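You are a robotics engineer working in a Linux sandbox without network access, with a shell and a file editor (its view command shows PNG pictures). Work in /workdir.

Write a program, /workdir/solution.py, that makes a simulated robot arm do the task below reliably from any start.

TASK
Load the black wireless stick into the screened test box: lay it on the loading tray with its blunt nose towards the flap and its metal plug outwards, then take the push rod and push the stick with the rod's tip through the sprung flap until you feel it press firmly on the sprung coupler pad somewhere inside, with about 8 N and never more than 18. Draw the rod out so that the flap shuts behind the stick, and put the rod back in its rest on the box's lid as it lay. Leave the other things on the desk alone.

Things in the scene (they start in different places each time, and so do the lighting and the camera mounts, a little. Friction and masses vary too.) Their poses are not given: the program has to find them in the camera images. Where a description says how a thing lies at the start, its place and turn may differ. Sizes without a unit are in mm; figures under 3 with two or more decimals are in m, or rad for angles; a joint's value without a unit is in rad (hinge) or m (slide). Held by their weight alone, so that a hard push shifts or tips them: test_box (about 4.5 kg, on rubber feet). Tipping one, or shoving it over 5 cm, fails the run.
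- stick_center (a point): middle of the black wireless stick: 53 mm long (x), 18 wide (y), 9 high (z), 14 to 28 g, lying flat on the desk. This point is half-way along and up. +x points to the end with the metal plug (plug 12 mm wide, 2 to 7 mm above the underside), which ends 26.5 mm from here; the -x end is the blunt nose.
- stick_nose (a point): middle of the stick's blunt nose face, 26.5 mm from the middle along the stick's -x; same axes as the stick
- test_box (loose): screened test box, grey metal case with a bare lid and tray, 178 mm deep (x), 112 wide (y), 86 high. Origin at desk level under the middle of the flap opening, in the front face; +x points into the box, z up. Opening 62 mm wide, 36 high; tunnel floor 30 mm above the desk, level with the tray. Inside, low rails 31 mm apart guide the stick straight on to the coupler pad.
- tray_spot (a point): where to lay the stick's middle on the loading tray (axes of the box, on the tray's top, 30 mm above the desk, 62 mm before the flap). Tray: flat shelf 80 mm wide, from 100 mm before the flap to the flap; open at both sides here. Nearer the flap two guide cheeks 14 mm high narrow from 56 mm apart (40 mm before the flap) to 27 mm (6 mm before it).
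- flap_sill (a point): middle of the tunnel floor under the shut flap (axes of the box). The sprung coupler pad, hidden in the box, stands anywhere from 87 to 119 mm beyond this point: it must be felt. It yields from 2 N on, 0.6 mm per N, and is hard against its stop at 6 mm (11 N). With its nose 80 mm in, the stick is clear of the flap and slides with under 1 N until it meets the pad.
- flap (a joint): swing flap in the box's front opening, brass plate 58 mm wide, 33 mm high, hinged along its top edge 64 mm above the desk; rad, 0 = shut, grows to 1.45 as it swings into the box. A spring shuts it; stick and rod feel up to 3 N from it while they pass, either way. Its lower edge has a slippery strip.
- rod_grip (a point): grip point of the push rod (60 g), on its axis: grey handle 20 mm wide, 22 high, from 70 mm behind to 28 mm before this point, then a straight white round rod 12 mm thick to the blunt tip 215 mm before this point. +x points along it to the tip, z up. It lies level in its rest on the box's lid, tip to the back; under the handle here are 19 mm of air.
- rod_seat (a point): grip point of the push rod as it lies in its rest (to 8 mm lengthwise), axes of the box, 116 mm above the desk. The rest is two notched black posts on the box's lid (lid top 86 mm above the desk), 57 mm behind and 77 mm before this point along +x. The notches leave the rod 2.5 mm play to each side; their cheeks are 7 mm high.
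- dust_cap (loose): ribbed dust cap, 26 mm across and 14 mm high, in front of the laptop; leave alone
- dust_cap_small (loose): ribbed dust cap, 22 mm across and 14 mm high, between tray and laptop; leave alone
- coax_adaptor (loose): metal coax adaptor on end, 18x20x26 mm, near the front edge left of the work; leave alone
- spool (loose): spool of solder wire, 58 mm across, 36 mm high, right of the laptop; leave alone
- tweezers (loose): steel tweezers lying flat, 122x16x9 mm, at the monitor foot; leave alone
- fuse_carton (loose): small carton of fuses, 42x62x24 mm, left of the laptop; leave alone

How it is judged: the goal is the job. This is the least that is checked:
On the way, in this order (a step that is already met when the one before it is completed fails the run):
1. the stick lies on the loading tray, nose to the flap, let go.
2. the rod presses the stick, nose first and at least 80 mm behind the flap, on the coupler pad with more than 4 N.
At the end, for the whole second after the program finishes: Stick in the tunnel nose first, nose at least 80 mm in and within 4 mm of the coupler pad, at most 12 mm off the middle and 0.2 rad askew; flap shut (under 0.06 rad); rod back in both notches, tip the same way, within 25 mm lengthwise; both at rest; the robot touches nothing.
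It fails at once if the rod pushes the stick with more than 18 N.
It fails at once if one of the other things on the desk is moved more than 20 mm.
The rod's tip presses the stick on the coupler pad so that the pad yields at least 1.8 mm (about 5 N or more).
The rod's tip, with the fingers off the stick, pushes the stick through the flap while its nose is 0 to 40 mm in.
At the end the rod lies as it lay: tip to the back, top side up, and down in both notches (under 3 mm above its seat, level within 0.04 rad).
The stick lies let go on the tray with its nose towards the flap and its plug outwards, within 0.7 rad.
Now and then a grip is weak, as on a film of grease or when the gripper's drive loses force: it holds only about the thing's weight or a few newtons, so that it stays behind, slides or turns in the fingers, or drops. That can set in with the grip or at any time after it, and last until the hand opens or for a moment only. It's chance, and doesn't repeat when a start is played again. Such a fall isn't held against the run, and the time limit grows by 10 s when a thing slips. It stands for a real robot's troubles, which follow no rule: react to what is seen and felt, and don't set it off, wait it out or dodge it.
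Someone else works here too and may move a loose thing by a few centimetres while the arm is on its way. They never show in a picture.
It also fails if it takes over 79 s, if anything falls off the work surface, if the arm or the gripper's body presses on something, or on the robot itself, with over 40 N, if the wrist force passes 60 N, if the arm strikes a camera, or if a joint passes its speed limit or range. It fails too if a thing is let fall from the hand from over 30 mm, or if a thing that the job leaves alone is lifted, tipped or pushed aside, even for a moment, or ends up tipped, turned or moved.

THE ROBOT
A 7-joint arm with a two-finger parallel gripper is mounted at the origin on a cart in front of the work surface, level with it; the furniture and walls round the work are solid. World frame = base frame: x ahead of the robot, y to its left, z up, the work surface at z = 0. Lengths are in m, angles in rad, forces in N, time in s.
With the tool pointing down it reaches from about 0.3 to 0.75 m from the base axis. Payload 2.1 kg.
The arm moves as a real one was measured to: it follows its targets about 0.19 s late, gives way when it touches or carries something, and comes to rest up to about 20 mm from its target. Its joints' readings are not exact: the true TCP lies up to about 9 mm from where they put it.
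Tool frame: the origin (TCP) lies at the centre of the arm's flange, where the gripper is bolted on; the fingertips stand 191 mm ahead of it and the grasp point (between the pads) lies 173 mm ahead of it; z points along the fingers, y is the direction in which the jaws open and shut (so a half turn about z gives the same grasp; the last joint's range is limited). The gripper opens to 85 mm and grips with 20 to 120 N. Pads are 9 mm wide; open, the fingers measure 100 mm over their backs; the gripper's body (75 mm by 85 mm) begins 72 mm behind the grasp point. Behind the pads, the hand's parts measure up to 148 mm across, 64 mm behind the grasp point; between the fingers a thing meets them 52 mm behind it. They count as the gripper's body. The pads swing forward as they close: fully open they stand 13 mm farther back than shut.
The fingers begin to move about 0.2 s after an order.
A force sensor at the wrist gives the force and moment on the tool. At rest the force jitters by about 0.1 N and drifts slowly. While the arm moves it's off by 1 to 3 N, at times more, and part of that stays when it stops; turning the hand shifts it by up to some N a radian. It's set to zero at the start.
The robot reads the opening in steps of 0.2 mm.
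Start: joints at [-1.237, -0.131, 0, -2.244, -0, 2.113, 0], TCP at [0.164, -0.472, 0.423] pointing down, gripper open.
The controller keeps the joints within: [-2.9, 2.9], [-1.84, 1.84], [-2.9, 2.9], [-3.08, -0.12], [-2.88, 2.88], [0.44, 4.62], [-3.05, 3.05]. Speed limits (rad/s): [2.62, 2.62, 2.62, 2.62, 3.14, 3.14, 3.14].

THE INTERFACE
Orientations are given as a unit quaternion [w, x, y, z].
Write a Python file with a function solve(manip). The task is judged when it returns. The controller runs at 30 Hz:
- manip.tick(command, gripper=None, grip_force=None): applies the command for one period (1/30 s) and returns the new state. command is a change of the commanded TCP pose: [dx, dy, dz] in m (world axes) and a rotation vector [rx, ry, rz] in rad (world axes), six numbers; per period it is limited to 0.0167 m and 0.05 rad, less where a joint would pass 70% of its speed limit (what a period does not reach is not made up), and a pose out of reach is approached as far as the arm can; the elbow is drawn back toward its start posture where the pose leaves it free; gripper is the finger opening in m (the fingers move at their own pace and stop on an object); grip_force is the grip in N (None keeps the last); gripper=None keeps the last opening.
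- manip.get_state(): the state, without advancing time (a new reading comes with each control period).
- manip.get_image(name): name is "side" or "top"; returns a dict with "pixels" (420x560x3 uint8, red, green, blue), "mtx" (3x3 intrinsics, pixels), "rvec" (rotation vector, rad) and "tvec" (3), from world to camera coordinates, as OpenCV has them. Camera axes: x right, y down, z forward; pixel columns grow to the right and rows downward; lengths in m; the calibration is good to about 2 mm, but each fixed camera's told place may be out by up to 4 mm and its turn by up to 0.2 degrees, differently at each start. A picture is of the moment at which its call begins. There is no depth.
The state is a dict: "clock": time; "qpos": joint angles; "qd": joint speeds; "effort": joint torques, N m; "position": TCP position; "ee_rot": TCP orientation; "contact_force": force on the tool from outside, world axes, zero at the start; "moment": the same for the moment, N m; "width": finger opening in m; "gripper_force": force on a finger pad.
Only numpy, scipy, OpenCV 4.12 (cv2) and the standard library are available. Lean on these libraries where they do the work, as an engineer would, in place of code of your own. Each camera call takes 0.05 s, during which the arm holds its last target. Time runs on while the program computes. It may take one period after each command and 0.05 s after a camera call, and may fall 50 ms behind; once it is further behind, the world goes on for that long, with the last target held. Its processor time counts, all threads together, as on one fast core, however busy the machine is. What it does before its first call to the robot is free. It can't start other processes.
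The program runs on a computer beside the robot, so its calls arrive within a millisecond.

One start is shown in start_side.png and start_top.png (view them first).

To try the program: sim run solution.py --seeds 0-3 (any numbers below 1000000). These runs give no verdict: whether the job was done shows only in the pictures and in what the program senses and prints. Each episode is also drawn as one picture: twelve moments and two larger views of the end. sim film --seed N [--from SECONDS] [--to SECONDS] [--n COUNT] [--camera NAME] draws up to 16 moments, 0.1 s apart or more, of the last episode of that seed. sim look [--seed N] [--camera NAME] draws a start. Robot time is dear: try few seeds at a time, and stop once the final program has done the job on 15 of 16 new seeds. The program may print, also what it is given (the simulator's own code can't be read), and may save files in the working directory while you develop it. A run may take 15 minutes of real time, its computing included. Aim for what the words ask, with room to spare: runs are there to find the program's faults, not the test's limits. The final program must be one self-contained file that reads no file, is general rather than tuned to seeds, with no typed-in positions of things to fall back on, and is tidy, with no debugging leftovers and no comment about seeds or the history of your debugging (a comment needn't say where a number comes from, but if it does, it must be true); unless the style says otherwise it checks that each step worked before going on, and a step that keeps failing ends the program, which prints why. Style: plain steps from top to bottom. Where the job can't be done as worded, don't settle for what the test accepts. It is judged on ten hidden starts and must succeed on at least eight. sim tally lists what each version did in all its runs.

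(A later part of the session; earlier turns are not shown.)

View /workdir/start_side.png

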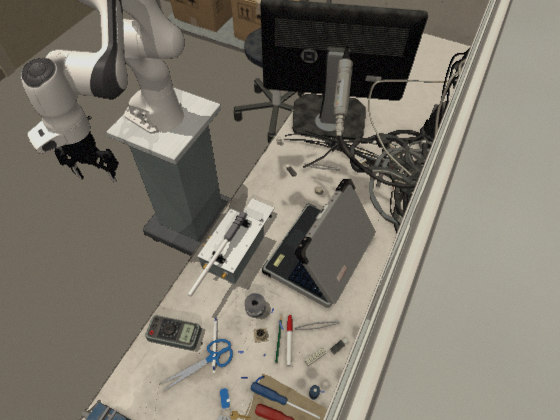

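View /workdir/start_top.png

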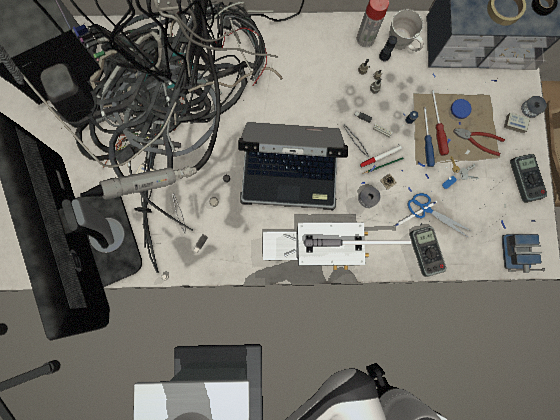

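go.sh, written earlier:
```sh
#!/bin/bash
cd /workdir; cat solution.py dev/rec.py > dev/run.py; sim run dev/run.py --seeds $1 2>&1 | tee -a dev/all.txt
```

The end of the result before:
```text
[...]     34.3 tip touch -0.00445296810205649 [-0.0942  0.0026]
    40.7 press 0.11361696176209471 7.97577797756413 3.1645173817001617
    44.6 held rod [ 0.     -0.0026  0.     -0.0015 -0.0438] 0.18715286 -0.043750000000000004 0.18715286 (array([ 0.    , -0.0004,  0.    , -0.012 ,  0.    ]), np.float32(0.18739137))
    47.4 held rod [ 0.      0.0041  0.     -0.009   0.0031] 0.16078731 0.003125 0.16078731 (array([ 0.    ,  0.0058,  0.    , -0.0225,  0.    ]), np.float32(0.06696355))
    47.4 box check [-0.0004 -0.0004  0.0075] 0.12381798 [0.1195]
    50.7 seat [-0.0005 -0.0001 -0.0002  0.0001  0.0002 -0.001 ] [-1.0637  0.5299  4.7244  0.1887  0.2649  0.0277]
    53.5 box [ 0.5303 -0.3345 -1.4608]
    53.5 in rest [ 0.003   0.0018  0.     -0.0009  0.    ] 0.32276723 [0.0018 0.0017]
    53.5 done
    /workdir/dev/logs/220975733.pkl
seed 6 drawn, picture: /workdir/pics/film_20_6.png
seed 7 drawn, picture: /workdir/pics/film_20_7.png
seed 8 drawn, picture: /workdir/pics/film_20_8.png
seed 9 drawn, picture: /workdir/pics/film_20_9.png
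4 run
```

```bash
cd /workdir && cat -n solution.py | sed -n 1,480p
```

```bash
cd /workdir && cat -n solution.py | sed -n 480,1000p
```

```bash
cd /workdir && cat dev/go.sh dev/rec.py; sim tally; ls dev dev/logs
```

```text
     1	"""Load the wireless stick into the screened test box, using the push rod.
     2	
     3	Poses on the desk are (x, y, yaw); poses in space are (x, y, z, yaw, pitch, roll), a positive
     4	pitch dipping the +x end. All are in the world as the top camera sees it: the side camera is tied to
     5	that by the box, and the arm's readings by touching the tray in view of the side camera.
     6	"""
     7	from collections import deque, namedtuple
     8	
     9	import cv2
    10	import numpy as np
    11	from scipy.spatial.transform import Rotation as Rot
    12	
    13	MM = 1e-3
    14	DT = 1 / 30
    15	UP = np.array([0, 0, 1.0, 0, 0, 0])
    16	
    17	FINGERTIP = 191 * MM                        # ahead of the flange
    18	TRAY_Z, TRAY_END, LID_Z = 30 * MM, -100 * MM, 86 * MM
    19	BODY_SPOT = -54 * MM                        # where the middle of the stick's black body is laid
    20	BODY_TO_PLUG_END = 32.5 * MM
    21	STICK_LENGTH, STICK_WIDTH = 53 * MM, 18 * MM
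    22	PAD_NEAREST, PAD_FARTHEST = 87 * MM, 119 * MM
    23	PRESS, STICK_GRIP, ROD_GRIP = 8.0, 40.0, 100.0
    24	ROD_LENGTH, ROD_RADIUS, HANDLE_WIDTH = 285 * MM, 6 * MM, 20 * MM
    25	SEAT_TIP_X, SEAT_Z = 301 * MM, 116 * MM     # the rod's tip as it lies in the rest
    26	ROD_HOLD = 210 * MM                         # from the tip back to the fingers, near the rod's balance
    27	ROD_DEPTH = 16 * MM                         # how far the fingertips reach past its axis
    28	ROD_DIP = 0.06                              # pushing tip down keeps the hand clear of the desk
    29	TIP_GIVE = 1.9 * MM                         # per newton under the held rod's tip
    30	ROD_LOW = TRAY_Z + ROD_RADIUS               # the rod's axis as it lies on the tray
    31	ROD_HIGH = SEAT_Z + 28 * MM                 # ... as it is carried over the box
    32	LINE_UP_X = -112 * MM                       # where the tip waits before the tray
    33	OVER_DESK, OVER_BOX = 85 * MM, 175 * MM     # heights of the travelling fingertips
    34	WORK_AREA = ((0.36, 0.74), (-0.7, 0.25))    # the part of the desk within the arm's reach
    35	STAND_BACK_X = 0.315                        # here the hand hides none of the desk from above
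    36	WRIST_LIMIT = np.array([0.57, 0.015])       # x, y: keeps wrist and forearm off the desk's furniture
    37	WRIST_HEIGHT = 0.3                          # above the fingertips
    38	
    39	
    40	class Trouble(Exception):
    41	    """A step did not work."""
    42	
    43	
    44	class Slip(Trouble):
    45	    """The thing in the hand has moved or gone."""
    46	
    47	
    48	class Astray(Slip):
    49	    """The thing in the hand has moved too far to be gripped again in the same place."""
    50	
    51	
    52	class Jam(Trouble):
    53	    """The stick does not slide."""
    54	
    55	
    56	class Blocked(Trouble):
    57	    """Something is in the fingers' way."""
    58	
    59	
    60	# ---------------------------------------------------------------- geometry
    61	
    62	def wrap(angle):
    63	    return (angle + np.pi) % (2 * np.pi) - np.pi
    64	
    65	
    66	def grid(*axes):
    67	    return np.stack(np.meshgrid(*axes, indexing="ij"), -1).reshape(-1, len(axes)).astype(float)
    68	
    69	
    70	def place(poses, points):
    71	    """World points [pose, point, 3] of a thing's points, for each of its poses on the desk."""
    72	    x, y, yaw = np.atleast_2d(poses).T[:, :, None]
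    73	    px, py, pz = np.atleast_2d(points).T
    74	    c, s = np.cos(yaw), np.sin(yaw)
    75	    return np.stack([x + c * px - s * py, y + s * px + c * py, 0 * x + pz], -1)
    76	
    77	
    78	def heading(poses):
    79	    yaw, pitch = poses[..., 3], poses[..., 4]
    80	    return np.stack([np.cos(yaw) * np.cos(pitch), np.sin(yaw) * np.cos(pitch), -np.sin(pitch)], -1)
    81	
    82	
    83	def climb(score, start, steps, rounds=4, reach=2):
    84	    """The best parameters near start, found on ever finer grids, and their score."""
    85	    best, steps = np.array(start, float), np.array(steps, float)
    86	    for _ in range(rounds):
    87	        reach = np.broadcast_to(reach, steps.shape)
    88	        trials = best + grid(*[np.arange(-n, n + 1) * s if s else [0] for s, n in zip(steps, reach)])
    89	        values = score(trials)
    90	        best, steps, reach = trials[np.argmax(values)], steps / 2, 1
    91	    return best, values.max()
    92	
    93	
    94	# ---------------------------------------------------------------- seeing
    95	
    96	class View:
    97	    """A camera picture as log brightness, to be read at points of the world."""
    98	
    99	    def __init__(self, shot, shift=(0, 0, 0)):
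   100	        turn = cv2.Rodrigues(np.asarray(shot["rvec"], float))[0]
   101	        self.eye = -turn.T @ np.ravel(shot["tvec"]) + shift
   102	        self.matrix = shot["mtx"] @ turn
   103	        self.colour = np.log(shot["pixels"].astype(np.float32) + 15)
   104	        self.grey = self.colour @ np.float32([0.3, 0.4, 0.3])
   105	
   106	    def read(self, points, colour=False):
   107	        q = (points.reshape(-1, 3) - self.eye) @ self.matrix.T
   108	        pixels = np.zeros((len(q) // 1024 + 1, 1024, 2), np.float32)
   109	        pixels.reshape(-1, 2)[:len(q)] = q[:, :2] / q[:, 2:]
   110	        values = cv2.remap(self.colour if colour else self.grey, pixels, None, cv2.INTER_LINEAR,
   111	                           borderMode=cv2.BORDER_REPLICATE)
   112	        tail = values.shape[2:]
   113	        return values.reshape(-1, *tail)[:len(q)].reshape(*points.shape[:-1], *tail)
   114	
   115	
   116	def edges(corners, z, gap=1.8, pitch=5):
   117	    """Pairs of points (left, right) astride a level polyline; takes mm and gives m."""
   118	    pairs = []
   119	    for a, b in zip(np.array(corners[:-1], float), np.array(corners[1:], float)):
   120	        length = np.linalg.norm(b - a)
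   121	        n = max(2, round(length / pitch))
   122	        on = a + ((np.arange(n) + 0.5) / n)[:, None] * (b - a)
   123	        left = np.array([a[1] - b[1], b[0] - a[0]]) / length * gap
   124	        pairs.append([np.c_[on + left, np.full(n, z)], np.c_[on - left, np.full(n, z)]])
   125	    return np.concatenate(pairs, 1) * MM
   126	
   127	
   128	def ring(x0, x1, half):
   129	    return [(x1, half), (x0, half), (x0, -half), (x1, -half), (x1, half)]
   130	
   131	
   132	def soften(contrast, knee):
   133	    return knee * np.arcsinh(contrast / knee)
   134	
   135	
   136	def edge_score(view, pairs, knee=0.1):
   137	    """Scores poses by how much brighter the picture is left of the edges than right of them."""
   138	    return lambda poses: soften(view.read(place(poses, pairs[0]))
   139	                                - view.read(place(poses, pairs[1])), knee).mean(-1)
   140	
   141	
   142	def dark_spots(view, area, z, count):
   143	    """Middles of the finger-sized spots that are darkest against their surroundings."""
   144	    xs, ys = (np.arange(low, high, 2.5 * MM) for low, high in area)
   145	    points = grid(xs, ys, [z]).reshape(len(xs), len(ys), 3)
   146	    plan = cv2.GaussianBlur(view.read(points), (0, 0), 1.6)
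   147	    depth = cv2.morphologyEx(plan, cv2.MORPH_BLACKHAT, cv2.getStructuringElement(cv2.MORPH_ELLIPSE, (15, 15)))
   148	    peak = depth == cv2.dilate(depth, np.ones((5, 5)))
   149	    return points[peak][np.argsort(-depth[peak])[:count], :2]
   150	
   151	
   152	# The box from above: lid, tray, and the black feet (x, half width) of the rest's two posts.
   153	POSTS = [(29, 24), (163, 20)]
   154	POST_DARK = np.array([(x + dx, s * (half - 6.5), 88) for x, half in POSTS
   155	                      for s in (1, -1) for dx in (-4, 4)]) * MM
   156	LID_BARE = np.r_[grid([10, 48, 90, 140, 163], [-36, 36], [86]), grid([6, 48, 144], [-19, 19], [86])] * MM
   157	
   158	
   159	def post_edges(gap):
   160	    return np.concatenate([edges([(x - 9, s * 13), (x - 9, s * half), (x + 9, s * half), (x + 9, s * 13)][::s],
   161	                                 88, gap, 4) for x, half in POSTS for s in (1, -1)], 1)
   162	
   163	
   164	def rim_edges(gap, pitch):
   165	    return np.concatenate([edges(ring(-1, 179, 57), 86, gap, pitch),
   166	                           edges(ring(-100, -10, 40)[:4], 30, gap, pitch)], 1)
   167	
   168	
   169	def find_box(top):
   170	    """The box's pose: its black posts on the bare lid, then all its edges."""
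   171	    def match(poses):
   172	        lid, posts = top.read(place(poses, LID_BARE)), top.read(place(poses, POST_DARK))
   173	        return np.minimum(lid.mean(-1)[:, None] - posts, 1.2).mean(-1) - lid.std(-1)
   174	
   175	    yaws = np.arange(-np.pi, np.pi, 0.045)
   176	    foot = place(np.c_[0 * yaws, 0 * yaws, yaws], POST_DARK[4:6].mean(0))[:, 0, :2]
   177	    poses = np.concatenate([np.c_[spot - foot, yaws] for spot in dark_spots(top, WORK_AREA, LID_Z, 100)])
   178	    feet = edge_score(top, post_edges(4), 2)
   179	    fits = [climb(lambda p: match(p) + feet(p), pose, [3 * MM, 3 * MM, 0.025], 2, 1)
   180	            for pose in poses[np.argsort(-match(poses))[:10]]]
   181	    pose, value = max(fits, key=lambda fit: fit[1])
   182	    if value < 1.0:
   183	        raise Trouble("cannot see the box")
   184	    outline = np.concatenate([rim_edges(1.8, 5), post_edges(1.8)], 1)
   185	    return climb(edge_score(top, outline), pose, [1.5 * MM, 1.5 * MM, 0.012], 5)[0]
   186	
   187	
   188	def body_score(view, z):
   189	    """Scores poses by how much they look like the stick's even, dark body lying at height z."""
   190	    inside = grid([-16, -8, 0, 8, 16], [-5, 0, 5], [6]) * MM + [0, 0, z]
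   191	    around = np.r_[grid([-15, -5, 5, 15], [14.5], [5]), grid([-15, -5, 5, 15], [-14.5], [5]),
   192	                   grid([-26, 26], [-6, -2, 2, 6], [5])] * MM + [0, 0, z]
   193	
   194	    def score(poses):
   195	        body = view.read(place(poses, inside))
   196	        lighter = np.minimum(view.read(place(poses, around)) - body.mean(-1)[:, None], 0.7)
   197	        sides = lighter.reshape(-1, 4, 4).mean(-1)
   198	        return 0.7 * sides.mean(-1) + 0.3 * sides.min(-1) - 1.5 * body.std(-1)
   199	    return score
   200	
   201	
   202	def find_body(top, side, spots, z):
   203	    """The best fit of the stick's black body near any of the spots, and its score."""
   204	    above, aslant = body_score(top, z), body_score(side, z)
   205	    near = grid([-7 * MM, 0, 7 * MM], [-7 * MM, 0, 7 * MM], np.arange(0, np.pi, 0.26))
   206	    poses = np.c_[spots, np.zeros(len(spots))][:, None] + near
   207	    values = above(poses.reshape(-1, 3)).reshape(len(spots), -1)
   208	    starts = poses[np.arange(len(spots)), values.argmax(1)][np.argsort(-values.max(1))[:6]]
   209	    fits = [climb(lambda p: 0.7 * above(p) + 0.3 * aslant(p), pose, [2 * MM, 2 * MM, 0.07], 3) for pose in starts]
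   210	    pose, value = max(fits, key=lambda fit: fit[1])
   211	    outline = edges(ring(-20.5, 20.5, 9)[::-1], z / MM + 6, 2.2, 3)
   212	    above, aslant = edge_score(top, outline, 0.5), edge_score(side, outline, 0.5)
   213	    return climb(lambda p: above(p) + 0.3 * aslant(p), pose, [1 * MM, 1 * MM, 0.04])[0], value
   214	
   215	
   216	def plug_behind(top, side, body, z, metal):
   217	    """Evidence that the plug is at the body's -x end rather than at its +x end."""
   218	    ends = np.array([body + [0, 0, np.pi], body])
   219	
   220	    def at(points):
   221	        return place(ends, points * MM + [0, 0, z])
   222	
   223	    def outlined(view):
   224	        patch = view.read(at(grid(np.arange(26, 37, 2), np.arange(-10, 11, 2), [4]))).reshape(2, 6, 11)
   225	        return np.abs(np.diff(patch, 2, axis=2)).mean((1, 2))
   226	
   227	    plug = top.read(at(grid([24.5, 27, 29.5], [-3, 0, 3], [7])), True).mean(1)
   228	    ground = np.median(top.read(at(np.r_[grid([25, 29, 33], [-10, 10], [4]), grid([36], [-5, 0, 5], [4])]), True), 1)
   229	    lighter = (plug - ground).mean(1)
   230	    tinted = np.linalg.norm(plug - ground - lighter[:, None], axis=1)
   231	    unlike_metal = np.linalg.norm(plug - metal, axis=1)
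   232	    signs = (np.clip(lighter, -0.05, 0.12) + 2 * np.minimum(tinted, 0.08) - 0.5 * np.minimum(unlike_metal, 0.4)
   233	             + 2 * np.minimum(outlined(top), 0.1) + 3 * np.minimum(outlined(side), 0.06))
   234	    return signs[0] - signs[1]
   235	
   236	
   237	NECK = 187 * MM     # from the rod's tip back to its handle
   238	
   239	
   240	def rod_score(view, poses, spacing=8):
   241	    """Scores poses of the rod's tip: a light round shaft that ends at a darker, wider handle."""
   242	    axis = heading(poses)
   243	    across = np.cross(axis, poses[:, :3] - 0.14 * axis - view.eye)
   244	    across /= np.linalg.norm(across, axis=1, keepdims=True)
   245	    # The camera sees the shaft's near side, and its lit band lies a little above the axis.
   246	    crest = poses[:, :3] + ROD_RADIUS * np.cross(axis, across) + [0, 0, 2.5 * MM]
   247	
   248	    def strip(backs, offsets):
   249	        back, offset = grid(backs, offsets).T[:, :, None] * MM
   250	        points = crest[:, None] - back * axis[:, None] + offset * across[:, None]
   251	        return view.read(points).reshape(len(poses), len(backs), len(offsets))
   252	
   253	    cut = strip(np.arange(6, 184, spacing), [-7, -2.5, 2.5, 7])
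   254	    left, right = cut[..., 1] - cut[..., 0], cut[..., 2] - cut[..., 3]
   255	    shaft = soften(np.minimum(left, right), 0.05) + 0.5 * (soften(left, 0.05) + soften(right, 0.05))
   256	    cut = strip(np.arange(200, 280, spacing), [-13.5, -8, 8, 13.5])
   257	    handle = soften(cut[..., 0] - cut[..., 1], 0.05) + soften(cut[..., 3] - cut[..., 2], 0.05)
   258	    cut = strip([-2.5, 2.5, NECK / MM - 3, NECK / MM + 3], [-3, 0, 3]).mean(-1)
   259	    ends = np.tanh((cut[:, [1, 2]] - cut[:, [0, 3]]) / 0.2)
   260	    return shaft.mean(-1) + 0.3 * handle.mean(-1) + 0.02 * (ends.sum(-1) + ends.min(-1))
   261	
   262	
   263	def shifted(rod, changes):
   264	    """Rod poses for changes (along, aside, up, yaw, pitch) about the place where it is held."""
   265	    changes = np.atleast_2d(changes)
   266	    hold = place([0, 0, rod[3]], changes[:, :3])[0] + rod[:3] - ROD_HOLD * heading(rod)
   267	    poses = np.c_[hold, rod[3:5] + changes[:, 3:], np.zeros(len(changes))]
   268	    poses[:, :3] += ROD_HOLD * heading(poses)
   269	    return poses
   270	
   271	
   272	def fit_rod(views, rod, steps, reach, rounds=5):
   273	    """The change from the given pose (see shifted) that fits the pictures best, and its score."""
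   274	    def score(changes):
   275	        poses = shifted(rod, changes)
   276	        return np.mean([rod_score(view, poses) for view in views], axis=0)
   277	    return climb(score, np.zeros(5), steps, rounds, reach)
   278	
   279	
   280	# Half the black knuckles' outline as the side camera sees it head-on, jaws at SHOW_OPENING:
   281	# mm across, and mm above the fingertips.
   282	SHOW_OPENING = 34 * MM
   283	KNUCKLES = [[(0, 82), (9, 81)], [(12, 77), (18, 52)], [(35, 53), (47, 53)], [(50, 57), (64, 95)]]
   284	
   285	
   286	def find_hand(side, hand):
   287	    """Where (x, y) the fingertips are seen, given the hand's height and yaw and its rough place."""
   288	    half = np.concatenate([edges(line[::-1], 0, 2.5, 3) for line in KNUCKLES], 1)
   289	    outline = np.concatenate([half, half * [-1, 1, 1]], 1)[..., [2, 0, 1]] + [0, 0, hand[2]]
   290	    pose, value = climb(edge_score(side, outline, 0.5), hand[[0, 1, 3]], [2 * MM, 2 * MM, 0], 4, 11)
   291	    print("hand", value, pose - hand[[0, 1, 3]])
   292	    if value < 0.3:
   293	        raise Trouble("cannot see the hand")
   294	    return pose[:2]
   295	
   296	
   297	# The black body's pose (+x to the nose), the height it lies at, the evidence for which end is
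   298	# which, and how well the side camera sees it.
   299	Stick = namedtuple("Stick", "body z evidence seen")
   300	
   301	
   302	class Scene:
   303	    """The latest pictures, and the box's place in them."""
   304	
   305	    def __init__(self, manip):
   306	        self.manip, self.side_shift = manip, np.zeros(3)
   307	        self.look()
   308	        self.box = find_box(self.top)
   309	        seen, _ = climb(edge_score(self.side, rim_edges(1.8, 5)), self.box, [3 * MM, 3 * MM, 0], 5, 7)
   310	        self.side_shift[:2] = (self.box - seen)[:2]
   311	        self.side.eye += self.side_shift
   312	        self.metal = np.median(self.top.read(place(self.box, LID_BARE), True)[0], axis=0)
   313	        print("box", self.box, self.side_shift)
   314	
   315	    def look(self):
   316	        self.top = View(self.manip.get_image("top"))
   317	        self.side = View(self.manip.get_image("side"), self.side_shift)
   318	
   319	    def at(self, x, y, z, pitch=0.0):
   320	        """A pose given in the box's axes, facing into the box."""
   321	        return np.r_[place(self.box, [x, y, z])[0, 0], self.box[2], pitch, 0]
   322	
   323	    def ahead(self):
   324	        return np.array([np.cos(self.box[2]), np.sin(self.box[2]), 0])
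   325	
   326	    def left(self):
   327	        return np.cross([0, 0, 1], self.ahead())
   328	
   329	    def local(self, point):
   330	        """A world point's x and y in the box's axes."""
   331	        return place([0, 0, -self.box[2]], [*(point[:2] - self.box[:2]), 0])[0, 0, :2]
   332	
   333	    def box_from_side(self):
   334	        """The box's pose by the side camera, which sees it past the arm; the known one if that still fits."""
   335	        pose, _ = climb(edge_score(self.side, rim_edges(4, 22)), self.box, [5 * MM, 5 * MM, 0.05], 1, [10, 10, 5])
   336	        fine = edge_score(self.side, rim_edges(1.8, 5))
   337	        pose, value = climb(fine, pose, [1.5 * MM, 1.5 * MM, 0.015], 3)
   338	        print("box check", pose - self.box, value, fine(self.box))
   339	        return pose if value > max(1.4 * fine(self.box)[0], 0.07) else self.box
   340	
   341	    def box_moved(self):
   342	        return np.abs((self.box_from_side() - self.box) * [1, 1, 0.1]).max() > 3 * MM
   343	
   344	    def floor_under(self, point, margin=0.0):
   345	        x, y = self.local(point)
   346	        if -margin < x < 180 * MM + margin and abs(y) < 57 * MM + margin:
   347	            return LID_Z
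   348	        return TRAY_Z if TRAY_END - margin < x < 0 and abs(y) < 40 * MM + margin else 0.0
   349	
   350	    def find_stick(self, earlier=None):
   351	        """The stick on the desk or the tray. What was known of its heading helps to tell its ends."""
   352	        on_desk = np.array([spot for spot in dark_spots(self.top, WORK_AREA, 0, 90) if not self.floor_under(spot)])
   353	        on_tray = place(self.box, grid(np.arange(-95, -10, 14), np.arange(-28, 29, 14), [0]) * MM)[0, :, :2]
   354	        body, value, z = max([(*find_body(self.top, self.side, spots, z), z)
   355	                              for spots, z in ((on_desk, 0.0), (on_tray, TRAY_Z))], key=lambda fit: fit[1])
   356	        if value < 0.25:
   357	            raise Trouble("cannot see the stick")
   358	        evidence = plug_behind(self.top, self.side, body, z, self.metal)
   359	        print("stick", body, z, value, evidence, self.local(body), wrap(body[2] - self.box[2]))
   360	        if earlier:
   361	            evidence += min(earlier.evidence, 0.5) * np.cos(body[2] - earlier.body[2])
   362	        body[2] = wrap(body[2] + (np.pi if evidence < 0 else 0))
   363	        return Stick(body, z, abs(evidence), body_score(self.side, z)(body)[0])
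   364	
   365	    def rod_in_rest(self):
   366	        """The rod's pose if it lies in both notches, else None."""
   367	        seat, views = self.at(SEAT_TIP_X, 0, SEAT_Z), [self.top, self.side]
   368	        change, value = fit_rod(views, seat, [3 * MM, 1.5 * MM, 0, 0.015, 0], [7, 6, 0, 4, 0])
   369	        at_posts = change[1] + change[3] * np.array([-70, 64]) * MM
   370	        print("in rest", change, value, at_posts)
   371	        if value < 0.2 or np.abs(at_posts).max() > 4 * MM or abs(change[0]) > 14 * MM:
   372	            return None
   373	        return shifted(seat, change * [1, 0, 0, 0, 0])[0]
   374	
   375	    def find_rod(self, near):
   376	        """The rod wherever it has come to lie: its line from above, then its height from the side."""
   377	        eye, views = self.top.eye, [self.top, self.side]
   378	        near = np.r_[near[:2], 60 * MM, near[3], 0, 0]
   379	        lines = []
   380	        for yaw in np.arange(-0.6, 0.61, 0.03):
   381	            poses = shifted(near, grid(np.arange(-108, 109, 9) * MM, np.arange(-90, 91, 4) * MM, [0], [yaw], [0]))
   382	            values = rod_score(self.top, poses, 16)
   383	            lines.append((values.max(), poses[values.argmax()]))
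   384	        fits = []
   385	        for _, line in sorted(lines, key=lambda line: -line[0])[:5]:
   386	            line = shifted(line, fit_rod(views[:1], line, [5 * MM, 2 * MM, 0, 0.015, 0], [4, 1, 0, 1, 0], 3)[0])[0]
   387	            heights = grid(np.arange(8, 140, 6) * MM, np.arange(-0.1, 0.06, 0.005)).cumsum(1)
   388	            neck, ahead = (eye + (line[:3] - back * heading(line) - eye) * ((eye[2] - z) / (eye[2] - line[2]))[:, None]
   389	                           for back, z in ((NECK, heights[:, 0]), (0, heights[:, 0] * 2 - heights[:, 1])))
   390	            axis = (ahead - neck) / np.linalg.norm(ahead - neck, axis=1, keepdims=True)
   391	            poses = np.c_[neck + NECK * axis, np.arctan2(axis[:, 1], axis[:, 0]), -np.arcsin(axis[:, 2]), 0 * neck[:, 0]]
   392	            rod = poses[np.argmax(rod_score(self.top, poses) + rod_score(self.side, poses))]
   393	            change, value = fit_rod(views, rod, [3 * MM, 1 * MM, 3 * MM, 0.008, 0.02], 1, 4)
   394	            fits.append((value, shifted(rod, change)[0]))
   395	        value, rod = max(fits, key=lambda fit: fit[0])
   396	        print("found rod", value, self.local(rod), rod[2], wrap(rod[3] - self.box[2]), rod[4])
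   397	        if value < 0.12:
   398	            raise Trouble("cannot see the rod")
   399	        return rod
   400	
   401	
   402	# ---------------------------------------------------------------- moving
   403	
   404	# The arm's joints as modified Denavit-Hartenberg rows (a, d, alpha).
   405	LINKS = [(0, 0.333, 0), (0, 0, -np.pi / 2), (0, 0.316, np.pi / 2), (0.0825, 0, np.pi / 2),
   406	         (-0.0825, 0.384, -np.pi / 2), (0, 0, np.pi / 2), (0.088, 0.107, np.pi / 2)]
   407	# How the arm follows its target, as fitted to logged moves: it is drawn by springs and dampers at
   408	# the joints and at the flange, against its inertia and the joints' friction.
   409	JOINT_SPRING, FLANGE_SPRING = np.diag([40, 30, 50, 25, 35, 25, 10]), np.diag([400, 400, 400, 15, 15, 15])
   410	JOINT_DAMPER, FLANGE_DAMPER = np.diag([4, 6, 5, 5, 3, 2, 1]), np.diag([37, 37, 37, 2, 2, 2])
   411	ROTORS = np.diag([0.2, 0.05, 0.16, 0.085, 0.055, 0.04, 0.035])
   412	MASSES = {3: 6.5, 4: 3.55, 6: 1.8}      # kg, at the elbow, the wrist and the flange
   413	FRICTION = 0.85 * np.array([0.7, 1.15, 0.6, 0.93, 0.8, 0.7, 0.53])    # N m; a little is left uncancelled
   414	# The outer loop, which steers the arm to run LAG periods behind its path.
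   415	LAG = 4
   416	P_GAIN, D_GAIN = 0.62, 0.07
   417	I_GAIN = np.array([350, 150, 350, 150, 110, 110, 140])
   418	UNSTICK = 2200
   419	I_LIMIT = np.array([2.0, 3.0, 2.0, 3.0, 1.5, 1.5, 1.0])
   420	
   421	
   422	def arm_model(joints):
   423	    """The flange's Jacobian and the arm's inertia."""
   424	    frame, frames = np.eye(4), []
   425	    for (a, d, alpha), q in zip(LINKS, joints):
   426	        c, s, ca, sa = np.cos(q), np.sin(q), np.cos(alpha), np.sin(alpha)
   427	        frame = frame @ [[c, -s, 0, a], [s * ca, c * ca, -sa, -d * sa], [s * sa, c * sa, ca, d * ca], [0, 0, 0, 1]]
   428	        frames.append(frame)
   429	    axes, origins = np.array(frames)[:, :3, 2], np.array(frames)[:, :3, 3]
   430	    levers = {k: np.cross(axes, origins[k] - origins).T * (np.arange(7) <= k) for k in MASSES}
   431	    return np.r_[levers[6], axes.T], ROTORS + sum(mass * levers[k].T @ levers[k] for k, mass in MASSES.items())
   432	
   433	
   434	def between(a, b):
   435	    """From flange pose a to flange pose b, as a translation and a rotation vector."""
   436	    return np.r_[b[0] - a[0], (b[1] * a[1].inv()).as_rotvec()]
   437	
   438	
   439	def beyond(flange, step):
   440	    return flange[0] + step[:3], Rot.from_rotvec(step[3:]) * flange[1]
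   441	
   442	
   443	def ease(u):
   444	    u = np.clip(u, 0, 1)
   445	    return u * u * (3 - 2 * u + u * (10 - 15 * u + 6 * u * u)) / 2
   446	
   447	
   448	class Arm:
   449	    """Steers a point on the hand (the fingertips, or the held rod's tip) along smooth paths."""
   450	
   451	    def __init__(self, manip):
   452	        self.manip, self.state = manip, manip.get_state()
   453	        self.sent = self.flange()
   454	        self.bias = np.zeros(3)         # seen place minus read place
   455	        self.integral = np.zeros(7)
   456	        self.sense = np.zeros(7)        # the way each joint last turned, -1 to 1
   457	        self.loads = deque([np.zeros(6)], maxlen=30)
   458	        self.held_width, self.force = None, 0.0
   459	        self.target = np.zeros(6)
   460	        self.steer()
   461	
   462	    def flange(self):
   463	        return np.array(self.state["position"]), Rot.from_quat(self.state["ee_rot"], scalar_first=True)
   464	
   465	    def steer(self, point=(0, 0, FINGERTIP), lean=0.0):
   466	        """From now on poses are those of this point of the hand, the hand pitched lean beyond them."""
   467	        self.point, self.lean = np.array(point, float), lean
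   468	        self.mount = Rot.from_euler("XY", [np.pi, -lean])
   469	        self.halt()
   470	
   471	    def restate(self, turn):
   472	        """The held rod has pitched by this much in the fingers."""
   473	        pose = shifted(self.pose(), [0, 0, 0, 0, turn])[0]
   474	        position, flange = self.flange()
   475	        self.steer(flange.inv().apply(pose[:3] - self.bias - position) * [1, 0, 1], self.lean - turn)
   476	
   477	    def pose(self):
   478	        position, turn = self.flange()
   479	        yaw, pitch, roll = (turn * self.mount).as_euler("ZYX")
   480	        yaw = self.target[3] + wrap(yaw - self.target[3])
```

```text
   480	        yaw = self.target[3] + wrap(yaw - self.target[3])
   481	        return np.r_[position + turn.apply(self.point) + self.bias, yaw, pitch, roll]
   482	
   483	    def load(self, periods=1):
   484	        """Force and moment at the wrist, as the median of the last readings."""
   485	        return np.median(list(self.loads)[-periods:], axis=0)
   486	
   487	    def halt(self):
   488	        self.target, self.before = self.pose(), self.flange()
   489	        self.path = deque([self.before] * (LAG + 2), maxlen=LAG + 2)
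   490	
   491	    def tick(self, step=(0,) * 6, **grip):
   492	        self.before = self.flange()
   493	        self.state = self.manip.tick(np.array(step, float), **grip)
   494	        self.loads.append(np.r_[self.state["contact_force"], self.state["moment"]])
   495	
   496	    def follow(self, pose):
   497	        """One period towards the next pose of a path, making up for the arm's lag and friction."""
   498	        self.target = np.array(pose, float)
   499	        turn = Rot.from_euler("ZYX", pose[3:]) * self.mount.inv()
   500	        path, now = self.path, self.flange()
   501	        path.append((pose[:3] - self.bias - turn.apply(self.point), turn))
   502	        jacobian, inertia = arm_model(self.state["qpos"])
   503	        to_joints = np.linalg.pinv(jacobian)
   504	        error, drift, speed, last_speed = np.array([
   505	            between(now, path[1]), (between(path[0], path[1]) - between(self.before, now)) / DT,
   506	            between(path[-2], path[-1]) / DT, between(path[-3], path[-2]) / DT]) @ to_joints.T
   507	        speed, acceleration = (speed + last_speed) / 2, (speed - last_speed) / DT
   508	        elbow_drift = self.state["qd"] - to_joints @ jacobian @ self.state["qd"]
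   509	        small_error = np.clip(error, -0.005, 0.005)
   510	        self.integral = np.clip(self.integral + I_GAIN * small_error * DT, -I_LIMIT, I_LIMIT)
   511	        self.sense = np.clip(self.sense + (2500 * (speed + elbow_drift) + UNSTICK * small_error) * DT, -1, 1)
   512	        torque = (inertia @ acceleration + (JOINT_DAMPER + jacobian.T @ FLANGE_DAMPER @ jacobian) @ speed
   513	                  + FRICTION * self.sense + self.integral)
   514	        lead = np.linalg.solve(JOINT_SPRING + jacobian.T @ FLANGE_SPRING @ jacobian, torque)
   515	        lead += P_GAIN * error + D_GAIN * drift + 0.011 * speed
   516	        step = between(self.sent, beyond(path[-2], jacobian @ lead))
   517	        for part, most in ((step[:3], 0.016), (step[3:], 0.049)):
   518	            part *= most / max(most, np.linalg.norm(part))
   519	        self.sent = beyond(self.sent, step)
   520	        self.tick(step)
   521	        if self.held_width and self.state["width"] < self.held_width - 2.5 * MM:
   522	            self.held_width = None
   523	            self.halt()
   524	            raise Slip("it has slid out of the grip")
   525	
   526	    def move(self, *poses, speed=0.25):
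   527	        """Through the poses with rounded corners; stops if the arm runs into something."""
   528	        legs, origin, last, start, end = [], self.target, self.target, 0.0, 0.0
   529	        for pose in poses:
   530	            if np.allclose(pose, last):
   531	                continue
   532	            leg, far = pose - last, np.linalg.norm((pose - last)[:3])
   533	            time = 0.3 + max(far / speed, np.sqrt(far / 0.3) - 0.1, np.linalg.norm(leg[3:]) / 0.95)
   534	            legs.append((leg, start, time))
   535	            last, end, start = pose, start + time, start + 0.75 * time
   536	        for t in np.arange(DT, end + DT, DT):
   537	            self.follow(origin + sum(leg * ease((t - begin) / time) for leg, begin, time in legs))
   538	            if np.linalg.norm((self.load() - self.load(15))[:3]) > 18:
   539	                self.halt()
   540	                raise Trouble("the arm ran into something")
   541	
   542	    def settle(self, within=1.2 * MM):
   543	        calm = 0
   544	        for _ in range(40):
   545	            self.follow(self.target)
   546	            error = np.abs((self.pose() - self.target) * [1, 1, 1, 0.1, 0.1, 0.1]).max()
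   547	            calm = calm + 1 if error < within else 0
   548	            if calm == 3:
   549	                return
   550	        if error > 8 * MM:
   551	            self.halt()
   552	            raise Trouble("something holds the arm back")
   553	
   554	    def creep(self, goal, speed, felt=lambda: False):
   555	        """Straight towards the goal; stops and returns True as soon as felt() says so."""
   556	        origin = self.target
   557	        periods = max(1, np.linalg.norm((goal - origin) * [1, 1, 1, 0.2, 0.2, 0.2]) / speed / DT)
   558	        for i in range(int(periods) + LAG + 6):
   559	            self.follow(origin + (goal - origin) * np.clip((i - np.arange(-1, 5)) / periods, 0, 1).mean())
   560	            if felt():
   561	                self.halt()
   562	                return True
   563	        return False
   564	
   565	    def touch_down(self, most, speed=0.02):
   566	        """Lowers the hand until it bears on something; False if nothing is there."""
   567	        free = self.load(6)[2]
   568	        return self.creep(self.target - most * UP, speed, lambda: self.load()[2] - free > 3)
   569	
   570	    def open(self, width, wait=True):
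   571	        self.held_width = None
   572	        self.tick(gripper=width)
   573	        for _ in range(30 * wait):
   574	            self.tick()
   575	            if abs(self.state["width"] - width) < 1 * MM:
   576	                break
   577	
   578	    def grip(self, width, force):
   579	        """Closes the fingers on a thing of the given width; a weak grip is taken anew."""
   580	        opening, self.force = self.state["width"], force
   581	        for _ in range(3):
   582	            self.tick(gripper=0.0, grip_force=force)
   583	            for _ in range(17):
   584	                self.tick()
   585	            print("grip", self.state["width"], self.state["gripper_force"], self.load(3) - self.loads[-19])
   586	            if not width - 6 * MM < self.state["width"] < width + 3 * MM:
   587	                raise Slip("the fingers closed to %.0f mm" % (self.state["width"] / MM))
   588	            if not self.weak():
   589	                self.held_width = self.state["width"]
   590	                self.halt()
   591	                return
   592	            self.open(opening)
   593	        raise Slip("the grip stays weak")
   594	
   595	    def weak(self):
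   596	        return self.state["gripper_force"] < 0.4 * self.force
   597	
   598	
   599	# ---------------------------------------------------------------- the steps
   600	
   601	def raised(pose, z):
   602	    return np.r_[pose[:2], max(pose[2], z), pose[3:]]
   603	
   604	
   605	def step_back(arm, scene, yaw=None):
   606	    """Takes the empty hand out of the top camera's way, and finds the box afresh."""
   607	    arm.steer()
   608	    arm.creep(arm.target + 15 * MM * UP, 0.06)
   609	    here = arm.target
   610	    above = raised(here, OVER_DESK if scene.local(here)[0] < -40 * MM else OVER_BOX)
   611	    aside = np.r_[STAND_BACK_X, min(here[1], WRIST_LIMIT[1] - 0.1), OVER_BOX, here[3] if yaw is None else yaw, 0, 0]
   612	    arm.move(above, aside)
   613	    arm.settle(8 * MM)
   614	    scene.look()
   615	    scene.box = find_box(scene.top)
   616	    print("box", scene.box)
   617	
   618	
   619	def tie_arm_to_cameras(arm, scene):
   620	    """Touches the tray for the height, and sights the hand there for the place."""
   621	    arm.open(SHOW_OPENING, wait=False)
   622	    for _ in range(3):
   623	        spot = scene.at(-72 * MM, 0, TRAY_Z)
   624	        spot[3] = np.arctan2(*(scene.side.eye - spot[:3])[1::-1])
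   625	        arm.move(raised(spot, OVER_BOX), spot + 35 * MM * UP)
   626	        arm.settle(4 * MM)
   627	        scene.look()
   628	        if not scene.box_moved():
   629	            arm.creep(spot + 14 * MM * UP, 0.05)
   630	            if arm.touch_down(27 * MM):
   631	                break
   632	        step_back(arm, scene)
   633	    else:
   634	        raise Trouble("cannot feel the tray")
   635	    arm.bias[2] = TRAY_Z - arm.pose()[2]
   636	    arm.halt()
   637	    arm.move(arm.target + 4 * MM * UP)
   638	    arm.settle(2 * MM)
   639	    hand = arm.pose()
   640	    scene.look()
   641	    arm.bias[:2] = find_hand(scene.side, hand) - hand[:2]
   642	    arm.halt()
   643	    print("bias", arm.bias)
   644	
   645	
   646	def pick_stick(arm, scene, stick, narrow):
   647	    """Grips the stick across its body. Returns the turn from the hand's yaw to the nose's heading."""
   648	    body, bearing = stick.body, np.arctan2(stick.body[1], stick.body[0])
   649	    flap = scene.box[2]
   650	    choices = [(flap + half + wrap(body[2] - flap) + whole, half)
   651	               for half in (0, np.pi) for whole in (0, -2 * np.pi, 2 * np.pi)]
   652	    yaw, half = min((choice for choice in choices if abs(choice[0] - bearing) < 2.7),
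   653	                    key=lambda choice: abs(choice[0] - arm.target[3]) + abs(choice[0] - choice[1] - flap) + choice[1])
   654	    lean = place([0, 0, -yaw], [*np.minimum(WRIST_LIMIT - body[:2], 0) / WRIST_HEIGHT, 0])[0, 0]
   655	    grasp = np.r_[body[:2], stick.z, yaw, lean[0], np.clip(-lean[1], -0.13, 0.13)]
   656	    backs = place(body, [[0, 31 * MM, 0], [0, -31 * MM, 0]])[0]
   657	    narrow = narrow or any(scene.floor_under(back, 5 * MM) > stick.z for back in backs)
   658	    opening = 27 * MM if narrow else SHOW_OPENING
   659	    low_corner = abs(grasp[5]) * (opening / 2 + 7 * MM) + abs(grasp[4]) * 4.5 * MM
   660	
   661	    arm.open(opening, wait=False)
   662	    arm.move(raised(arm.target, OVER_DESK), raised(grasp, OVER_DESK), grasp + 45 * MM * UP)
   663	    arm.settle(3 * MM)
   664	    scene.look()
   665	    seen = climb(body_score(scene.side, stick.z), body, [1.5 * MM, 1.5 * MM, 0], 1, 1)[1]
   666	    print("hover", stick.seen, seen, grasp)
   667	    if seen < 0.3 * stick.seen - 0.1:
   668	        raise Trouble("the stick has been moved")
   669	    arm.creep(grasp + (14 * MM + low_corner) * UP, 0.05)
   670	    arm.settle(1.8 * MM)
   671	    touched = arm.touch_down(20 * MM)
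   672	    print("desk", touched, arm.pose() - grasp)
   673	    if not touched or arm.pose()[2] > stick.z + low_corner + 4.5 * MM:
   674	        raise Blocked("the fingers do not reach down beside the stick")
   675	    grasp[2] = arm.target[2] + 2.5 * MM - 0.3 * low_corner
   676	    arm.move(grasp)
   677	    arm.settle(1.5 * MM)
   678	    arm.grip(STICK_WIDTH, STICK_GRIP)
   679	    return half
   680	
   681	
   682	def lay_stick(arm, scene, half):
   683	    """Carries the stick low over the desk and lets it go on the tray."""
   684	    overhang = abs(arm.target[4]) * BODY_TO_PLUG_END
   685	    spot = scene.at(BODY_SPOT, 0, TRAY_Z + overhang)
   686	    spot[3] += half
   687	    height = spot[2] + 28 * MM
   688	    arm.creep(arm.target + 15 * MM * UP, 0.06)
   689	    arm.move(raised(arm.target, height), raised(spot, height))
   690	    arm.settle(3 * MM)
   691	    scene.look()
   692	    if scene.box_moved():
   693	        scene.box = scene.box_from_side()
   694	        spot = scene.at(BODY_SPOT, 0, spot[2]) + [0, 0, 0, half, 0, 0]
   695	        arm.move(raised(spot, height))
   696	    arm.creep(spot + 9 * MM * UP, 0.05)
   697	    arm.settle()
   698	    arm.touch_down(12 * MM + overhang, 0.015)
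   699	    for _ in range(3):
   700	        arm.follow(arm.target)
   701	    laid = arm.pose()
   702	    print("laid", laid - spot, scene.local(laid))
   703	    arm.open(30 * MM)
   704	    return laid
   705	
   706	
   707	def load_tray(arm, scene, stick):
   708	    """Lays the stick straight on the tray, nose to the flap, and returns it as seen there."""
   709	    narrow = False
   710	    for _ in range(5):
   711	        half, laid = None, None
   712	        try:
   713	            half = pick_stick(arm, scene, stick, narrow)
   714	            laid = lay_stick(arm, scene, half)
   715	        except Trouble as why:
   716	            print("stick: %s; looking again" % why)
   717	            narrow = isinstance(why, Blocked)
   718	            if arm.held_width:
   719	                arm.touch_down(0.08, 0.03)
   720	            arm.open(30 * MM)
   721	        if half is not None:
   722	            stick.body[2] = arm.target[3] - half
   723	        step_back(arm, scene, None if laid is None else scene.box[2])
   724	        stick = scene.find_stick(stick)
   725	        x, y = scene.local(stick.body)
   726	        if (stick.z == TRAY_Z and -5 * MM < x - BODY_SPOT < 10 * MM and abs(y) < 4 * MM
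   727	                and abs(wrap(stick.body[2] - scene.box[2])) < 0.15):
   728	            if laid is not None:
   729	                # The fingers centred the stick, so it shows where the hand really was.
   730	                miss = np.clip(y - scene.local(laid)[1], -3 * MM, 3 * MM)
   731	                print("residual", miss)
   732	                arm.bias += 0.7 * miss * scene.left()
   733	            return stick
   734	    raise Trouble("the stick does not come to lie on the tray")
   735	
   736	
   737	def hold_rod_at(arm, depth, lean):
   738	    """Steers the rod's tip, the fingers reaching by depth past the rod's axis."""
   739	    arm.steer([ROD_HOLD * np.cos(lean), 0, FINGERTIP - depth - ROD_HOLD * np.sin(lean)], lean)
   740	
   741	
   742	def take_rod(arm, scene, rod):
   743	    """Grips the handle of the rod lying at this pose, with the hand leaning off the furniture."""
   744	    hold = rod[:3] - ROD_HOLD * heading(rod)
   745	    rearmost = scene.at(LINE_UP_X - ROD_HOLD, 0, 0)
   746	    leans = (np.array([rearmost[1], hold[1]]) - WRIST_LIMIT[1]) / WRIST_HEIGHT - [0, rod[4]]
   747	    room = hold[2] - scene.floor_under(hold, 10 * MM)
   748	    arm.open(42 * MM, wait=False)
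   749	    hold_rod_at(arm, np.clip(room - 8 * MM, 3 * MM, ROD_DEPTH), np.clip(leans.max(), 0, 0.55))
   750	    above = rod + max(OVER_BOX - hold[2], 50 * MM) * UP
   751	    arm.move(raised(arm.target, above[2]), above, rod + 40 * MM * UP)
   752	    arm.settle(3 * MM)
   753	    scene.look()
   754	    if scene.box_moved():
   755	        raise Trouble("the box has been moved")
   756	    free = arm.load(6)[2]
   757	    if arm.creep(rod, 0.045, lambda: arm.load()[2] - free > 5):
   758	        short = arm.pose()[2] - rod[2] + 2 * MM
   759	        if short > 12 * MM:
   760	            raise Blocked("the fingers do not reach down beside the handle")
   761	        arm.steer(arm.point + [0, 0, short], arm.lean)
   762	        arm.move(rod)
   763	    arm.settle(0.8 * MM)
   764	    print("at rod", arm.load(3), arm.lean)
   765	    arm.grip(HANDLE_WIDTH, ROD_GRIP)
   766	    print("held", arm.pose() - rod)
   767	
   768	
   769	def firm(arm):
   770	    """For the steps in which the rod is near a support: a failing grip ends them at once."""
   771	    if arm.weak():
   772	        arm.halt()
   773	        raise Slip("the grip has gone weak")
   774	    return False
   775	
   776	
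   777	def check_rod(arm, scene):
   778	    """Looks at the rod in the hand. Returns its tip's miss to the left, and its turn in the fingers."""
   779	    scene.look()
   780	    views, rod = [scene.top, scene.side], arm.pose()
   781	    change, value = fit_rod(views, rod, [0, 1.5 * MM, 0, 0.012, 0.025], [0, 2, 0, 2, 3], 4)
   782	    wide, wide_value = fit_rod(views, rod, [0, 1.5 * MM, 0, 0.012, 0.025], [0, 2, 0, 2, 22], 4)
   783	    print("held rod", change, value, wide[4], wide_value, fit_rod(views[:1], rod, [0, 1.5 * MM, 0, 0.012, 0], [0, 3, 0, 3, 0], 4))
   784	    if wide_value > value + 0.015:
   785	        change = wide
   786	    return change[1] + change[3] * ROD_HOLD, change[4]
   787	
   788	
   789	def lift_rod(arm, scene):
   790	    """Frees the gripped rod: back out of the box if its tip is in there, otherwise up."""
   791	    x, y = scene.local(arm.target)
   792	    if -45 * MM < x < 0.1 and abs(y) < 30 * MM and arm.target[2] < LID_Z - 15 * MM:
   793	        # Slowly at first, so that the pad does not flick the stick back.
   794	        z = min(arm.target[2], ROD_LOW + 4 * MM)
   795	        arm.creep(scene.at(x - 20 * MM, y, z + 2 * MM, ROD_DIP), 0.022, lambda: firm(arm))
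   796	        arm.creep(scene.at(min(x - 25 * MM, -30 * MM), y, z + 6 * MM, ROD_DIP), 0.06, lambda: firm(arm))
   797	    else:
   798	        arm.creep(arm.target + 12 * MM * UP, 0.03, lambda: firm(arm))
   799	        arm.move(raised(arm.target, ROD_HIGH if x > -45 * MM else ROD_LOW + 25 * MM))
   800	
   801	
   802	def line_up_rod(arm, scene):
   803	    """Brings the rod before the tray and looks at it there. Returns what check_rod sees."""
   804	    lift_rod(arm, scene)
   805	    z = arm.target[2]
   806	    arm.move(scene.at(-85 * MM, 0, z, 0 if z > LID_Z else ROD_DIP), scene.at(LINE_UP_X, 0, ROD_LOW + 12 * MM, ROD_DIP))
   807	    arm.settle(2 * MM)
   808	    miss, turn = check_rod(arm, scene)
   809	    if abs(turn) > 0.14:
   810	        arm.restate(turn)
   811	        raise Astray("the rod has swung in the fingers")
   812	    firm(arm)
   813	    return miss, turn
   814	
   815	
   816	def push_stick(arm, scene, plug, miss, turn):
   817	    """Pushes the stick, whose plug ends at (x, y) of the box, until it presses on the pad."""
   818	    def tip(x, y, z):
   819	        return scene.at(x, y - miss, z, ROD_DIP)
   820	
   821	    def resistance(periods=2):
   822	        return -arm.load(periods)[:3] @ scene.ahead()
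   823	
   824	    # The tip feels for the tray just behind the plug, and then rides a little above it.
   825	    start = (TRAY_END + min(plug[0], -50 * MM)) / 2
   826	    above = ROD_LOW + 9 * MM + max(turn, 0) * ROD_HOLD
   827	    arm.move(raised(arm.target, above), tip(start, plug[1], above))
   828	    arm.settle(1.5 * MM)
   829	    for _ in range(4):
   830	        arm.follow(arm.target)
   831	    free = arm.load(7)[2]
   832	    lowest = tip(start, plug[1], ROD_LOW - 13 * MM + min(turn, 0) * ROD_HOLD)
   833	    if not arm.creep(lowest, 0.015, lambda: firm(arm) or arm.load(3)[2] - free > 1.6):
   834	        raise Slip("the rod's tip does not feel the tray")
   835	    high = arm.pose()[2] + (arm.load(3)[2] - free) * TIP_GIVE - ROD_LOW
   836	    print("tip touch", high, scene.local(arm.pose()))
   837	    if abs(high) > 7 * MM:
   838	        arm.restate(high / ROD_HOLD)
   839	        high = 0
   840	    z = ROD_LOW + high + 1.5 * MM
   841	    arm.move(tip(start, plug[1], z))
   842	    arm.settle()
   843	
   844	    # Through the flap, to just short of the nearest place the pad can have.
   845	    free = resistance(6)
   846	    if arm.creep(tip(PAD_NEAREST - STICK_LENGTH - 7 * MM, 0, z), 0.04, lambda: firm(arm) or resistance() - free > 8):
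   847	        raise Jam("the stick jams on its way in")
   848	
   849	    # On until the force over that of sliding stands at PRESS.
   850	    sliding, steady = resistance(8), 0
   851	    for _ in range(240):
   852	        force = resistance() - sliding
   853	        arm.follow(arm.target + np.r_[np.clip((PRESS - force) * 0.004, -0.02, 0.02) * DT * scene.ahead(), 0, 0, 0])
   854	        firm(arm)
   855	        steady = steady + 1 if abs(force - PRESS) < 1 else 0
   856	        nose = scene.local(arm.pose())[0] + STICK_LENGTH
   857	        if steady == 8:
   858	            print("press", nose, force, sliding - free)
   859	            return
   860	        if nose > PAD_FARTHEST + 14 * MM:
   861	            break
   862	    raise Slip("the pad is not felt")
   863	
   864	
   865	def seat_rod(arm, scene, seat):
   866	    """Lowers the rod into the rest, trying a little to each side if it lands on the notches' cheeks."""
   867	    for aside in np.array([0, 2.5, -2.5, 0]) * MM:
   868	        arm.creep(seat + np.r_[aside * scene.left(), 0, 0, 0] + 11 * MM * UP, 0.04)
   869	        arm.settle(0.8 * MM)
   870	        free = arm.load(6)
   871	        arm.creep(arm.target - 17 * MM * UP, 0.014, lambda: arm.load()[2] - free[2] > 2)
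   872	        print("seat", arm.pose() - seat, arm.load() - free)
   873	        if arm.pose()[2] < seat[2] + 4.5 * MM:
   874	            break
   875	
   876	
   877	def return_rod(arm, scene, seat):
   878	    """Carries the lifted rod over the box and lets it go in the rest."""
   879	    arm.move(raised(arm.target, ROD_HIGH), raised(seat, ROD_HIGH))
   880	    arm.settle(2 * MM)
   881	    turn = check_rod(arm, scene)[1]
   882	    if abs(turn) > 0.06:
   883	        arm.restate(turn)
   884	    if scene.box_moved():
   885	        x, _ = scene.local(seat)
   886	        scene.box = scene.box_from_side()
   887	        seat = scene.at(x, 0, SEAT_Z)
   888	    arm.move(raised(seat, ROD_HIGH - 10 * MM))
   889	    seat_rod(arm, scene, seat)
   890	    arm.open(42 * MM)
   891	
   892	
   893	def set_rod_down(arm, scene, seat):
   894	    """Rests the rod where it is: in the rest, or with its shaft on the tray and its handle on the desk."""
   895	    x, y = scene.local(arm.target)
   896	    if x > -45 * MM and arm.target[2] > LID_Z:
   897	        if np.linalg.norm((arm.target - seat)[:2]) > 5 * MM:
   898	            arm.move(raised(arm.target, ROD_HIGH), raised(seat, ROD_HIGH))
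   899	        seat_rod(arm, scene, seat)
   900	        return
   901	    if x < -85 * MM:
   902	        x, y = -70 * MM, 22 * MM
   903	        arm.move(raised(arm.target, ROD_LOW + 14 * MM), scene.at(x, y, ROD_LOW + 14 * MM))
   904	    # With its tip under the flap the rod stays level by itself.
   905	    on_tray = x - TRAY_END
   906	    pitch = 0 if x > 0 else -24 * MM / (ROD_LENGTH - on_tray)
   907	    free = arm.load(6)[2]
   908	    arm.creep(scene.at(x - 2 * MM, y, ROD_LOW + 1.5 * MM - on_tray * pitch, pitch), 0.03, lambda: arm.load()[2] - free > 4)
   909	
   910	
   911	def renew_grip(arm, scene, seat, in_place):
   912	    """After a slip: sets the rod down and grips it again, in place or else wherever it is seen to lie."""
   913	    arm.held_width = None
   914	    width = arm.state["width"]
   915	    if width > ROD_RADIUS:
   916	        set_rod_down(arm, scene, seat)
   917	    arm.open(32 * MM)
   918	    last = arm.target
   919	    if in_place and width > HANDLE_WIDTH - 5 * MM:
   920	        hold_rod_at(arm, ROD_DEPTH, arm.lean)
   921	        arm.move(last)
   922	        arm.settle()
   923	        arm.grip(HANDLE_WIDTH, ROD_GRIP)
   924	        return
   925	    step_back(arm, scene)
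   926	    rod = scene.rod_in_rest()
   927	    take_rod(arm, scene, scene.find_rod(last) if rod is None else rod)
   928	
   929	
   930	def use_rod(arm, scene, stick):
   931	    """Takes the rod, pushes the stick home and puts the rod back, recovering from slips on the way."""
   932	    seat = scene.rod_in_rest()
   933	    if seat is None:
   934	        raise Trouble("the rod is not in its rest")
   935	    seat_x, pressed, trouble = min(scene.local(seat)[0], SEAT_TIP_X + 3 * MM), False, None
   936	    plug = scene.local(stick.body) - [BODY_TO_PLUG_END, 0]
   937	    for _ in range(6):
   938	        try:
   939	            if trouble is None:
   940	                take_rod(arm, scene, seat)
   941	            elif not isinstance(trouble, Jam):
   942	                renew_grip(arm, scene, scene.at(seat_x, 0, SEAT_Z), type(trouble) is Slip)
   943	            if not pressed:
   944	                push_stick(arm, scene, plug, *line_up_rod(arm, scene))
   945	                pressed = True
   946	            if scene.local(arm.target)[0] < 0.1:
   947	                line_up_rod(arm, scene)
   948	            else:
   949	                lift_rod(arm, scene)
   950	            return_rod(arm, scene, scene.at(seat_x, 0, SEAT_Z))
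   951	            last = arm.target
   952	            step_back(arm, scene)
   953	            if scene.rod_in_rest() is not None:
   954	                return
   955	            print("rod: it does not lie in its rest; taking it again")
   956	            seat, trouble = scene.find_rod(last), None
   957	        except Trouble as why:
   958	            print("rod: %s; trying again" % why)
   959	            trouble = why
   960	            if arm.target[2] < ROD_LOW + 10 * MM:
   961	                plug[0] = max(plug[0], scene.local(arm.target)[0] - 20 * MM)
   962	    raise Trouble("the work with the rod keeps failing")
   963	
   964	
   965	def solve(manip):
   966	    try:
   967	        arm, scene = Arm(manip), Scene(manip)
   968	        stick = scene.find_stick()
   969	        tie_arm_to_cameras(arm, scene)
   970	        stick = load_tray(arm, scene, stick)
   971	        use_rod(arm, scene, stick)
   972	        print("done")
   973	    except Trouble as why:
   974	        print("stopped:", why)
```

```text
#!/bin/bash
cd /workdir; cat solution.py dev/rec.py > dev/run.py; sim run dev/run.py --seeds $1 2>&1 | tee -a dev/all.txt

class _Rec:
    def __init__(s, m): s.m=m; s.L=[]; s.I=[]; s.st=None
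    def get_state(s): s.st=s.m.get_state(); return s.st
    def tick(s,c,**k):
        s.st=s.m.tick(c,**k); a=_A[0] if _A else None
        s.L.append(dict(s.st,cmd=np.array(c),target=a.target.copy(),point=a.point.copy(),mount=a.mount.as_quat(),bias=a.bias.copy(),integ=a.integral.copy())); return s.st
    def get_image(s,n):
        i=s.m.get_image(n); s.I.append(dict(i,name=n,s=s.L[-1] if s.L else s.st)); return i
_A=[]
_init=Arm.__init__
def _i(self,m): _A[:]=[self]; _init(self,m)
Arm.__init__=_i
_solve=solve
_print=print
_R=[]
def print(*a): _print('%.1f'%_R[0].st['clock'],*a)
def solve(manip):
    import pickle,time
    np.set_printoptions(precision=4,suppress=True,linewidth=200)
    r=_Rec(manip);_R[:]=[r]
    try: _solve(r)
    finally:
        f='/workdir/dev/logs/%d.pkl'%(time.time()*1000%1e9);_print(f)
        pickle.dump((r.L,r.I),open(f,'wb'))
version 1, dev/grab.py: 2 runs, on seeds 0-1; peak wrist force 0 N, highest fall 0 mm, largest shift of a thing to be left alone 0 mm
version 2, dev/exp1.py: 1 runs, on seeds 0; peak wrist force 16 N, highest fall 0 mm, largest shift of a thing to be left alone 0 mm
version 3, dev/run.py: 2 runs, on seeds 1-2; peak wrist force 10 N, highest fall 0 mm, largest shift of a thing to be left alone 0 mm
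version 4, dev/run.py: 2 runs, on seeds 1-2; peak wrist force 23 N, highest fall 0 mm, largest shift of a thing to be left alone 0 mm
version 5, dev/run.py: 1 runs, on seeds 1; peak wrist force 10 N, highest fall 0 mm, largest shift of a thing to be left alone 0 mm
version 6, dev/run.py: 1 runs, on seeds 1; peak wrist force 10 N, highest fall 0 mm, largest shift of a thing to be left alone 0 mm
version 7, dev/run.py: 1 runs, on seeds 3; peak wrist force 11 N, highest fall 0 mm, largest shift of a thing to be left alone 0 mm
version 8, dev/run.py: 1 runs, on seeds 3; peak wrist force 8 N, highest fall 0 mm, largest shift of a thing to be left alone 0 mm
version 9, dev/run.py: 1 runs, on seeds 3; peak wrist force 11 N, highest fall 0 mm, largest shift of a thing to be left alone 0 mm
version 10, dev/run.py: 2 runs, on seeds 3-4; peak wrist force 12 N, highest fall 1 mm, largest shift of a thing to be left alone 5 mm
version 11, dev/run.py: 2 runs, on seeds 4-5; peak wrist force 11 N, highest fall 0 mm, largest shift of a thing to be left alone 0 mm
version 12, dev/run.py: 4 runs, on seeds 6-9; peak wrist force 11 N, highest fall 0 mm, largest shift of a thing to be left alone 0 mm
The program as it stands hasn't run.
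dev:
S.pkl
all.txt
arm.py
cal.py
exp1.pkl
exp1.py
fake.py
fx.py
g_0_931.pkl
g_1_932.pkl
go.sh
grab.py
h2.py
h3.py
held.py
id2.py
id3.py
id4.py
id5.py
ident.py
ims.py
logs
looks
looks.pkl
m.png
m2.png
main1.py
p1.py
p2.py
p3.py
p4.py
p5.py
rec.py
res.pkl
run.py
show.py
t1.py
t2.py
t3.py
t4.py
t5.py
tune.py
v.py
vis.py

dev/logs:
218568606.pkl
218572300.pkl
218918137.pkl
218941571.pkl
219101128.pkl
219208564.pkl
219338071.pkl
219540526.pkl
219640624.pkl
220410178.pkl
220412405.pkl
220690577.pkl
220693151.pkl
220920220.pkl
220960114.pkl
220960924.pkl
220975733.pkl
```

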